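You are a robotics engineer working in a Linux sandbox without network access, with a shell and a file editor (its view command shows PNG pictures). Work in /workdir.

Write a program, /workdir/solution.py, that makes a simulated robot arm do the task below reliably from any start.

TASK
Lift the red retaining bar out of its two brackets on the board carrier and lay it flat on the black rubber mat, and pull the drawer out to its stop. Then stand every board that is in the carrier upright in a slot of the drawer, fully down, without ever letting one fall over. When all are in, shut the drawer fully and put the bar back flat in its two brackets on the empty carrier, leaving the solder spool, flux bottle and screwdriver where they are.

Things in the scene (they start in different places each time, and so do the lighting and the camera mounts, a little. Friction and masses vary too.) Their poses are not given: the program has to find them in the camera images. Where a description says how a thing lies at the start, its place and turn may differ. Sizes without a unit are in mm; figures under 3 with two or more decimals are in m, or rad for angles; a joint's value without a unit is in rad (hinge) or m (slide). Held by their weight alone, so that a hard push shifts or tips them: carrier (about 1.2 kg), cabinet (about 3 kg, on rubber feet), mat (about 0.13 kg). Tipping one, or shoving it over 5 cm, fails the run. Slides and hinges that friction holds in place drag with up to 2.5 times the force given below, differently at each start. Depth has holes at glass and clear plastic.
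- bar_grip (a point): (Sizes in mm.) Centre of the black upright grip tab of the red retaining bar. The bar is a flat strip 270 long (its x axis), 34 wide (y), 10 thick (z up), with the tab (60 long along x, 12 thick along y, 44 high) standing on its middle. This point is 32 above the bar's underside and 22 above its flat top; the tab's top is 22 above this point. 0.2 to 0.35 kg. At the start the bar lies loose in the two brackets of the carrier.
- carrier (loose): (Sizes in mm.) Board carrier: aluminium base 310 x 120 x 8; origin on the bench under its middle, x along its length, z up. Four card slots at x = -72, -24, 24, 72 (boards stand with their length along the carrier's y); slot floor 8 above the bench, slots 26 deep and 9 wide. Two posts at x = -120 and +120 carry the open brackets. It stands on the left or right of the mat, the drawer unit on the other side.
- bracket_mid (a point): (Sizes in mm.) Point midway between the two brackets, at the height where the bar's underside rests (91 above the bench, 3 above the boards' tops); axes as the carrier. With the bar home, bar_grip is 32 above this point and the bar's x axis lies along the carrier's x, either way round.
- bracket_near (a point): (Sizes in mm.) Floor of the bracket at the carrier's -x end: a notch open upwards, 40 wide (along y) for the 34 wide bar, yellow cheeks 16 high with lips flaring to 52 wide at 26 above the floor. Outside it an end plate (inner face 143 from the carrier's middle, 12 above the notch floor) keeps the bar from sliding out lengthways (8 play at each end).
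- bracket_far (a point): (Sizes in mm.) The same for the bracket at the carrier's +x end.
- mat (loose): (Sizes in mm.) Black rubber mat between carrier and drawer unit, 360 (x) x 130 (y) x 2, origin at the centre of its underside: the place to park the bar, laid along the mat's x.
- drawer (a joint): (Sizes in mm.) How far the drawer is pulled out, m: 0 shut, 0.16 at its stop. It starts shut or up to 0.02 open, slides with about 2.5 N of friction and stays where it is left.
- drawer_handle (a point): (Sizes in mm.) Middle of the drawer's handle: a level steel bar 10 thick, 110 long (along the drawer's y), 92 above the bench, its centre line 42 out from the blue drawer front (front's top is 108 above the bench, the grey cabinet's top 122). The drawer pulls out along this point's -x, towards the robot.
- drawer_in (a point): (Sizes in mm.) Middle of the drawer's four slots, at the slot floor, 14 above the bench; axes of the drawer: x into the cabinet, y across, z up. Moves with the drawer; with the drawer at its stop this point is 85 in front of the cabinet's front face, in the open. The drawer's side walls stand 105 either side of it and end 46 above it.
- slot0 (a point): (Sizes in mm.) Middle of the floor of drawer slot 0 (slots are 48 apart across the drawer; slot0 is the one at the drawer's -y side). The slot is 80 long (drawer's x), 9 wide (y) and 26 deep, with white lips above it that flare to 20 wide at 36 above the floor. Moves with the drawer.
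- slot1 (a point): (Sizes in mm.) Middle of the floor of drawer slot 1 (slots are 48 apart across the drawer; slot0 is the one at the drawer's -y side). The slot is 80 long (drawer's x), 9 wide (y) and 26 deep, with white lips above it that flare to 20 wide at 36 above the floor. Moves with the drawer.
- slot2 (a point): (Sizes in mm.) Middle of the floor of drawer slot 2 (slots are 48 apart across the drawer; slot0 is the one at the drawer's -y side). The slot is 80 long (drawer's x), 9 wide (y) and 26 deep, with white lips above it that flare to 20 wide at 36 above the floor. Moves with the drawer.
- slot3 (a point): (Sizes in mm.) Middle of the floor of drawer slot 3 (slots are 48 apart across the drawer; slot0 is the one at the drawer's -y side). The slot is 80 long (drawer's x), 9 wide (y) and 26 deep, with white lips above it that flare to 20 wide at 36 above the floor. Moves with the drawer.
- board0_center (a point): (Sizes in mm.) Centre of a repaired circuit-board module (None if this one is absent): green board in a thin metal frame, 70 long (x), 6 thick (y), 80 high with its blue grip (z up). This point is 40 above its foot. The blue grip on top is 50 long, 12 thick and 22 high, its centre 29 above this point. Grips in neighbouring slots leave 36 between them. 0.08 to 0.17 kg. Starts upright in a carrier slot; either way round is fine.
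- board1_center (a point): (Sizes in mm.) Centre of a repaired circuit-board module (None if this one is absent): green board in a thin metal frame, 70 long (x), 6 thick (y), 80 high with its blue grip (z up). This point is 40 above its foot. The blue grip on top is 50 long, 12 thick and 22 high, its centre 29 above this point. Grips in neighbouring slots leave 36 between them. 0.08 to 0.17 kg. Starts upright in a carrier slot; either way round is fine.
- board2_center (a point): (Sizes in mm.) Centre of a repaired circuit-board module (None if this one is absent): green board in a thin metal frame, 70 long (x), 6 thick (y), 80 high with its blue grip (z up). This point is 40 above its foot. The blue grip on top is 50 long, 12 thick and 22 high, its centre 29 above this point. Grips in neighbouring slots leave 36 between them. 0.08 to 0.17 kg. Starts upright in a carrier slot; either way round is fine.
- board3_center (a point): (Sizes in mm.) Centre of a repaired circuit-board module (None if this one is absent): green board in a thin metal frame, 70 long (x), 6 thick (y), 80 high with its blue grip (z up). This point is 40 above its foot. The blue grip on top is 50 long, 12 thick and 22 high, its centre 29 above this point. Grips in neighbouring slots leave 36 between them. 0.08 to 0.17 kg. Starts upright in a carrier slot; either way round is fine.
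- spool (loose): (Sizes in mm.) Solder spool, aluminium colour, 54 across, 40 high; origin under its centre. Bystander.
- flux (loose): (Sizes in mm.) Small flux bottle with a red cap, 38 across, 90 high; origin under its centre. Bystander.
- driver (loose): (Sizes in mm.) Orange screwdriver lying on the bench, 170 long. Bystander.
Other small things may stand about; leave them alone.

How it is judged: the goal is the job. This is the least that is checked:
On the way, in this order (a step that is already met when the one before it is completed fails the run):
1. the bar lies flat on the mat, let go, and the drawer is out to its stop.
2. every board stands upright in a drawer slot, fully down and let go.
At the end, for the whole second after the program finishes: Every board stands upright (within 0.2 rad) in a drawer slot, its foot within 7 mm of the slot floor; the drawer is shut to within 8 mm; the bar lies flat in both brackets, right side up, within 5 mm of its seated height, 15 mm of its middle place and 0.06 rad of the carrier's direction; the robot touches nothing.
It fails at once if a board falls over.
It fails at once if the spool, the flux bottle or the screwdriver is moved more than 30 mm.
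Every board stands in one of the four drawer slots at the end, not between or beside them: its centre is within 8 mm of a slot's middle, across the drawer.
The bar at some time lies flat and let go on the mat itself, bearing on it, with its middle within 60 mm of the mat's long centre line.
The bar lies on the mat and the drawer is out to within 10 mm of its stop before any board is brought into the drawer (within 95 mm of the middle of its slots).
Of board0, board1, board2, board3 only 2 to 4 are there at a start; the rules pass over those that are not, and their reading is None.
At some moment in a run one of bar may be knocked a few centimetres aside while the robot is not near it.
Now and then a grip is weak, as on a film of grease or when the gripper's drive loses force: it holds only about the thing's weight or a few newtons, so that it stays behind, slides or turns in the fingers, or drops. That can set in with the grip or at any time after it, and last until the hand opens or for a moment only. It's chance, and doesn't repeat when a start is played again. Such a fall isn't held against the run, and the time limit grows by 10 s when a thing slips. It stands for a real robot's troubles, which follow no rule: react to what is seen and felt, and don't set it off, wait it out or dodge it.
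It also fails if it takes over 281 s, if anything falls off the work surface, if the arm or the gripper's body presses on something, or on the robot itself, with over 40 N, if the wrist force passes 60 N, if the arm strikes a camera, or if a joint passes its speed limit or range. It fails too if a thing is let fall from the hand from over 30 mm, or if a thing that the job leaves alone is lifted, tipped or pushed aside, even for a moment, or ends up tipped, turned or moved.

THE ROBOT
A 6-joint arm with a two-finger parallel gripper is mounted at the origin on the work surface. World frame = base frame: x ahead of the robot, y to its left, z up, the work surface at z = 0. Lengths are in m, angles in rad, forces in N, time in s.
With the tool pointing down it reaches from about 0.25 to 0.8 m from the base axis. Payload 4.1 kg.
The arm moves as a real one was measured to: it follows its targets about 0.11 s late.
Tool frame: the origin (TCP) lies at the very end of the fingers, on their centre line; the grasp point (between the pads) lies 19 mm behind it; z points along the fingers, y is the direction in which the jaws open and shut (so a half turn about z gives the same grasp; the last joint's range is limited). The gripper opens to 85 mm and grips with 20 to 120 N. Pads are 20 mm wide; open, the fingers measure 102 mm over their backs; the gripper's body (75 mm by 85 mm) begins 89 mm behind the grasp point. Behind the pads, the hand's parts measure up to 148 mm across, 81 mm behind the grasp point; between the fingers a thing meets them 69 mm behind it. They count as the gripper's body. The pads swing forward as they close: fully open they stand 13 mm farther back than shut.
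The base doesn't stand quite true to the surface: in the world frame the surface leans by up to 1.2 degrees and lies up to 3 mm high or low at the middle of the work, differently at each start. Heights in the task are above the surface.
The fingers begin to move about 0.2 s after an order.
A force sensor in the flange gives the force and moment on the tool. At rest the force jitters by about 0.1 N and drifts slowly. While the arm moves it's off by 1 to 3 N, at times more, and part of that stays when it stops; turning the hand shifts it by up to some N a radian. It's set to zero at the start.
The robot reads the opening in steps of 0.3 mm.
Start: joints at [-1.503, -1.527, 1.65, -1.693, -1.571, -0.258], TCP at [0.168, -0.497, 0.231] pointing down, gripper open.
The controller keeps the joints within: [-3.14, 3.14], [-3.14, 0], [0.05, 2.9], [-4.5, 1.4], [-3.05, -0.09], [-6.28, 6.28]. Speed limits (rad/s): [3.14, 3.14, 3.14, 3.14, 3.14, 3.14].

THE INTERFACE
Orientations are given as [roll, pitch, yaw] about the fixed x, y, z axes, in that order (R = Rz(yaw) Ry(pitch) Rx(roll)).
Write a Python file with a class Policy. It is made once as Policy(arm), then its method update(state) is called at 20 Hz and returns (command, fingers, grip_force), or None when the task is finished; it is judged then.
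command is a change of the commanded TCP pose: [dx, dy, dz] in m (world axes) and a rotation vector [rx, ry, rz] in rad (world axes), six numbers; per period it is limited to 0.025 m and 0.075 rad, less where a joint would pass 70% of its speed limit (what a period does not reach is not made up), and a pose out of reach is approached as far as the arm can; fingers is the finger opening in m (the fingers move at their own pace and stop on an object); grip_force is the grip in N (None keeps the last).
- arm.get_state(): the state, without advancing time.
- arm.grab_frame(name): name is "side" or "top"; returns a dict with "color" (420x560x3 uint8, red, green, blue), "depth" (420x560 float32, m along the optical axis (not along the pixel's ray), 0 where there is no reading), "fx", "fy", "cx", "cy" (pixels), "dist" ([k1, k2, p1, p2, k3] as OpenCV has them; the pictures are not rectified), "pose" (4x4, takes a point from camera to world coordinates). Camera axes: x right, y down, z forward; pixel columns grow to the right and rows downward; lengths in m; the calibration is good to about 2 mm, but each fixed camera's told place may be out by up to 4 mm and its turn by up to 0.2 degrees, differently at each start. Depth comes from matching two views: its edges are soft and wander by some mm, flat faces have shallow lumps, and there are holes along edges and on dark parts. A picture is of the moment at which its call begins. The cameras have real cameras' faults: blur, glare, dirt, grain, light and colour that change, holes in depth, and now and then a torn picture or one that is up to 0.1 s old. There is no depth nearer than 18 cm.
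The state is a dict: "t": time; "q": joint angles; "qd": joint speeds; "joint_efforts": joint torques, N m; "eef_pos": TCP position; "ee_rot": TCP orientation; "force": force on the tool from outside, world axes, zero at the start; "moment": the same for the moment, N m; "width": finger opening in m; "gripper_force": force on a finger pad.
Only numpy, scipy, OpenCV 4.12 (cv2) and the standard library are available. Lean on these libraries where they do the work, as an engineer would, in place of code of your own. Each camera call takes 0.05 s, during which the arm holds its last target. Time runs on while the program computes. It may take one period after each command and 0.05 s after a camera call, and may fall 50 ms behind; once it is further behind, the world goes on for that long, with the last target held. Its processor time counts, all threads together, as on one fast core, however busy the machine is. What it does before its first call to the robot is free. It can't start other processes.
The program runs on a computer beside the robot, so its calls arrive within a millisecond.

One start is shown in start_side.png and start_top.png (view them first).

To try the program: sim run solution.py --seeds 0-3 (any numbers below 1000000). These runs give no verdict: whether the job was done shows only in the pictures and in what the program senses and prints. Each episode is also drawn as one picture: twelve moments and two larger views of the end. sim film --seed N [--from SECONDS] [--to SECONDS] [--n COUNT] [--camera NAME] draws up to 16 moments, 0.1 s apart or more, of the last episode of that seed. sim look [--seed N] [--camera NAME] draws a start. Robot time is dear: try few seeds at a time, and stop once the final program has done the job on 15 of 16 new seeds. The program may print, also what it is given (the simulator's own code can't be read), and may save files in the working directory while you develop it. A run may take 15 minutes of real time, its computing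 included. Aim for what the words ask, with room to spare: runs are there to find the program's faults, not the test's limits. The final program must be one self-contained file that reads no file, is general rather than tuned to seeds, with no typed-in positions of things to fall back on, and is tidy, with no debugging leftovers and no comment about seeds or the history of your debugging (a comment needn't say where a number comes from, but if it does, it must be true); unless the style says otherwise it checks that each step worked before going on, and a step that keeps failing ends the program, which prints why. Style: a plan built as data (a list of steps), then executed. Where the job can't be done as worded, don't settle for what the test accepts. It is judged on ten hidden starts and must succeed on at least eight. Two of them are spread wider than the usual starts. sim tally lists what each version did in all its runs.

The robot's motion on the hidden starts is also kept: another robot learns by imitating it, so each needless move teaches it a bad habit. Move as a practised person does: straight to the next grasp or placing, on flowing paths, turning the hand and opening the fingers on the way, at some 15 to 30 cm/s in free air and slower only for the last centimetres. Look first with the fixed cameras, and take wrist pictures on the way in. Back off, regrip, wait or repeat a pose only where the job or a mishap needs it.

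View /workdir/start_side.png

View /workdir/start_top.png

```bash
cd /workdir; ls -la; sim --help; sim run --help; sim film --help; sim look --help; python3 -c "import sys,numpy,scipy,cv2;print(sys.version,numpy.__version__,scipy.__version__,cv2.__version__)"; nproc; pip list 2>/dev/null
```

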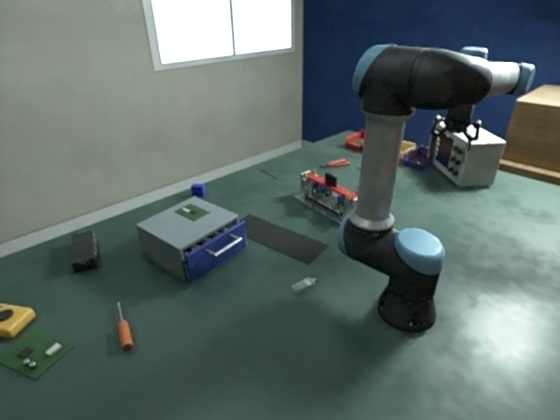

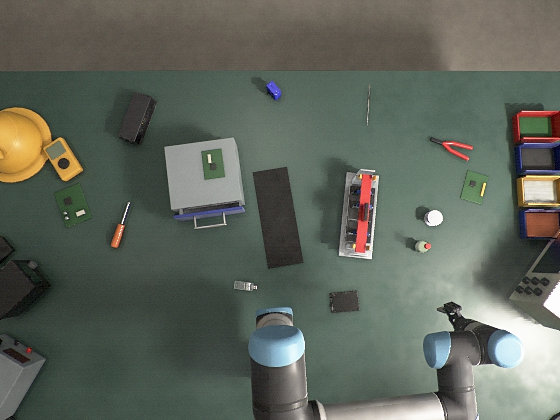

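```text
total 608
drwxr-xr-x  3 agent agent   4096 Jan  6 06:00 .
drwxr-xr-x 23 root  root    4096 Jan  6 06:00 ..
drwxr-xr-x  2 agent agent   4096 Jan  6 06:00 pics
-rw-r--r--  1 agent agent 247963 Jan  1  1970 start_side.png
-rw-r--r--  1 agent agent 359715 Jan  1  1970 start_top.png
usage: sim [-h] {run,look,film,tally} ...

positional arguments:
  {run,look,film,tally}

options:
  -h, --help            show this help message and exit
usage: sim run [-h] [--seeds SEEDS] [--film] program

positional arguments:
  program

options:
  -h, --help     show this help message and exit
  --seeds SEEDS
  --film
usage: sim film [-h] [--seed SEED] [--from START] [--to STOP] [--n N]
                [--camera CAMERA]

options:
  -h, --help       show this help message and exit
  --seed SEED
  --from START
  --to STOP
  --n N
  --camera CAMERA
usage: sim look [-h] [--seed SEED] [--camera CAMERA]

options:
  -h, --help       show this help message and exit
  --seed SEED
  --camera CAMERA
3.13.15 (main, Aug  5 2026, 12:25:43) [GCC 15.3.0] 2.3.5 1.16.1 4.12.0
4
```

```bash
cd /workdir; mkdir -p dev data; cat > dev/grab.py <<'E'
import numpy as np, pickle, os, time
class Policy:
    def __init__(s, arm):
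        s.arm=arm
    def update(s, st):
        fr={n:[s.arm.grab_frame(n) for i in range(4)] for n in ("top","side")}
        k=len([f for f in os.listdir('/workdir/data') if f.startswith('s')])
        pickle.dump((st,fr),open('/workdir/data/s%d_%d.pkl'%(k,time.time_ns()%100000),'wb'))
        print(st)
        for n in fr: print(n,{k:v for k,v in fr[n][0].items() if k not in('color','depth')})
        return None
E
time sim run dev/grab.py --seeds 0; ls data pics
```

```text
seed 0: ran (1.7 s)
  peaks (forces smoothed over 0.04 s; joint_speed as a share of its limit): {'wrist_N': 0.03, 'joint_speed': 0.0}
  printed:
    {'t': 0.0, 'q': array([-1.503096, -1.527096,  1.649604, -1.6932  , -1.5708  , -0.258108]), 'qd': array([ 1.31493141e-04, -3.87312717e-05, -5.51990223e-04, -7.38689627e-04,
           -9.68858605e-05,  1.06560059e-04]), 'joint_efforts': array([-1.52364438e-01, -2.42971719e+01, -2.30056826e+01, -2.57374213e+00,
            5.79360030e-04,  1.35387876e-02]), 'eef_pos': array([ 0.16803011, -0.49736897,  0.23115472]), 'ee_rot': array([-3.14156958e+00,  1.01808525e-04, -1.24498800e+00]), 'force': array([0., 0., 0.]), 'moment': array([-7.61587444e-05, -1.07157786e-03,  6.48208594e-04]), 'gripper_force': 0.0, 'width': 0.08532400000000001}
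    top {'fx': 404.2675, 'fy': 404.39000000000004, 'cx': 282.69666666666666, 'cy': 211.36083333333335, 'dist': array([ 5.900e-03, -4.444e-02, -1.500e-04, -7.000e-05,  3.001e-02]), 'pose': array([[-0.00592333, -0.99450912,  0.10448219,  0.36211599],
           [-0.99993673,  0.00688981,  0.00889162, -0.04508949],
           [-0.00956266, -0.10442291, -0.99448701,  1.46684737],
           [ 0.        ,  0.        ,  0.        ,  1.        ]])}
    side {'fx': 370.37, 'fy': 370.37, 'cx': 279.5, 'cy': 209.5, 'dist': array([-0.05,  0.06,  0.  ,  0.  ,  0.  ]), 'pose': array([[-0.67356969, -0.3678271 ,  0.64109836, -0.2983642 ],
           [-0.73909579,  0.32765024, -0.58854289,  0.70721212],
           [ 0.00642599, -0.87025775, -0.49255473,  0.71572554],
           [ 0.        ,  0.        ,  0.        ,  1.        ]])}
1 run
data:
s0_86776.pkl

pics:

real	0m10.764s
user	0m0.032s
sys	0m0.008s
```

```bash
cd /workdir; sed -i '/print/d' dev/grab.py; sed -i "s/'\/workdir\/data\/s%d_%d.pkl'%(k,time.time_ns()%100000)/'\/workdir\/data\/s%d.pkl'%k/" dev/grab.py; mv data/s0_*.pkl data/s0.pkl; for i in 1 2 3 4 5 6 7 8 9 10 11; do sim run dev/grab.py --seeds $i | head -1; done; ls data pics; sim tally
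```

```text
seed 1: ran (1.7 s)
seed 2: ran (1.7 s)
seed 3: ran (1.7 s)
seed 4: ran (1.7 s)
seed 5: ran (1.7 s)
seed 6: ran (1.7 s)
seed 7: ran (1.7 s)
seed 8: ran (1.7 s)
seed 9: ran (1.7 s)
seed 10: ran (1.7 s)
seed 11: ran (1.7 s)
data:
s0.pkl
s1.pkl
s10.pkl
s11.pkl
s2.pkl
s3.pkl
s4.pkl
s5.pkl
s6.pkl
s7.pkl
s8.pkl
s9.pkl

pics:
version 1, dev/grab.py: 1 runs, on seeds 0; peak wrist force 0 N, highest fall 0 mm, largest shift of a thing to be left alone 0 mm
version 2, dev/grab.py: 11 runs, on seeds 1-11; peak wrist force 0 N, highest fall 0 mm, largest shift of a thing to be left alone 0 mm
The program as it stands hasn't run.
```

```bash
cd /workdir; cat > dev/v1.py <<'E'
import pickle,numpy as np,cv2
for cam in('top','side'):
    ims=[pickle.load(open(f'data/s{i}.pkl','rb'))[1][cam][0]['color'][:,:,::-1] for i in range(12)]
    cv2.imwrite(f'dev/all_{cam}.png',np.vstack([np.hstack(ims[i*3:i*3+3]) for i in range(4)]))
for i in range(12):
    st,fr=pickle.load(open(f'data/s{i}.pkl','rb'))
    print(i,[ (fr[c][0]['pose'][:3,3].round(3), fr[c][0]['pose'][:3,2].round(3),round(fr[c][0]['fx'],1)) for c in fr], st['eef_pos'].round(3))
E
python3 dev/v1.py
```

View /workdir/dev/all_top.png

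View /workdir/dev/all_side.png

```text
0 [(array([ 0.362, -0.045,  1.467]), array([ 0.104,  0.009, -0.994]), 404.3), (array([-0.298,  0.707,  0.716]), array([ 0.641, -0.589, -0.493]), 370.4)] [ 0.168 -0.497  0.231]
1 [(array([ 0.371, -0.017,  1.489]), array([ 0.096, -0.001, -0.995]), 404.3), (array([-0.287,  0.73 ,  0.731]), array([ 0.628, -0.593, -0.504]), 370.4)] [ 0.168 -0.497  0.231]
2 [(array([ 0.351, -0.022,  1.489]), array([ 0.112, -0.007, -0.994]), 404.3), (array([-0.306,  0.722,  0.747]), array([ 0.637, -0.585, -0.502]), 370.4)] [ 0.168 -0.497  0.231]
3 [(array([ 0.34 , -0.027,  1.486]), array([ 0.103,  0.015, -0.995]), 404.3), (array([-0.333,  0.733,  0.69 ]), array([ 0.65 , -0.607, -0.457]), 370.4)] [ 0.168 -0.497  0.231]
4 [(array([ 0.365, -0.026,  1.496]), array([ 0.103,  0.009, -0.995]), 404.3), (array([-0.275,  0.706,  0.743]), array([ 0.614, -0.599, -0.514]), 370.4)] [ 0.168 -0.497  0.231]
5 [(array([ 0.356, -0.032,  1.478]), array([ 0.1  ,  0.002, -0.995]), 404.3), (array([-0.315,  0.714,  0.735]), array([ 0.644, -0.588, -0.488]), 370.4)] [ 0.168 -0.497  0.231]
6 [(array([ 0.405, -0.038,  1.483]), array([ 0.077,  0.002, -0.997]), 404.3), (array([-0.287,  0.711,  0.733]), array([ 0.629, -0.604, -0.489]), 370.4)] [ 0.168 -0.497  0.231]
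7 [(array([ 0.33 , -0.051,  1.47 ]), array([ 0.123,  0.03 , -0.992]), 404.3), (array([-0.323,  0.698,  0.729]), array([ 0.646, -0.567, -0.51 ]), 370.4)] [ 0.168 -0.497  0.231]
8 [(array([ 0.388, -0.006,  1.482]), array([ 0.083, -0.022, -0.996]), 404.3), (array([-0.278,  0.719,  0.746]), array([ 0.627, -0.594, -0.504]), 370.4)] [ 0.168 -0.497  0.231]
9 [(array([ 0.375, -0.009,  1.492]), array([ 0.098, -0.011, -0.995]), 404.3), (array([-0.275,  0.736,  0.732]), array([ 0.627, -0.595, -0.503]), 370.4)] [ 0.168 -0.497  0.231]
10 [(array([ 0.403, -0.038,  1.5  ]), array([ 0.058,  0.002, -0.998]), 404.3), (array([-0.271,  0.727,  0.76 ]), array([ 0.618, -0.595, -0.514]), 370.4)] [ 0.168 -0.497  0.231]
11 [(array([ 0.342, -0.017,  1.493]), array([ 0.114,  0.005, -0.993]), 404.3), (array([-0.298,  0.718,  0.731]), array([ 0.629, -0.584, -0.513]), 370.4)] [ 0.168 -0.497  0.231]
```

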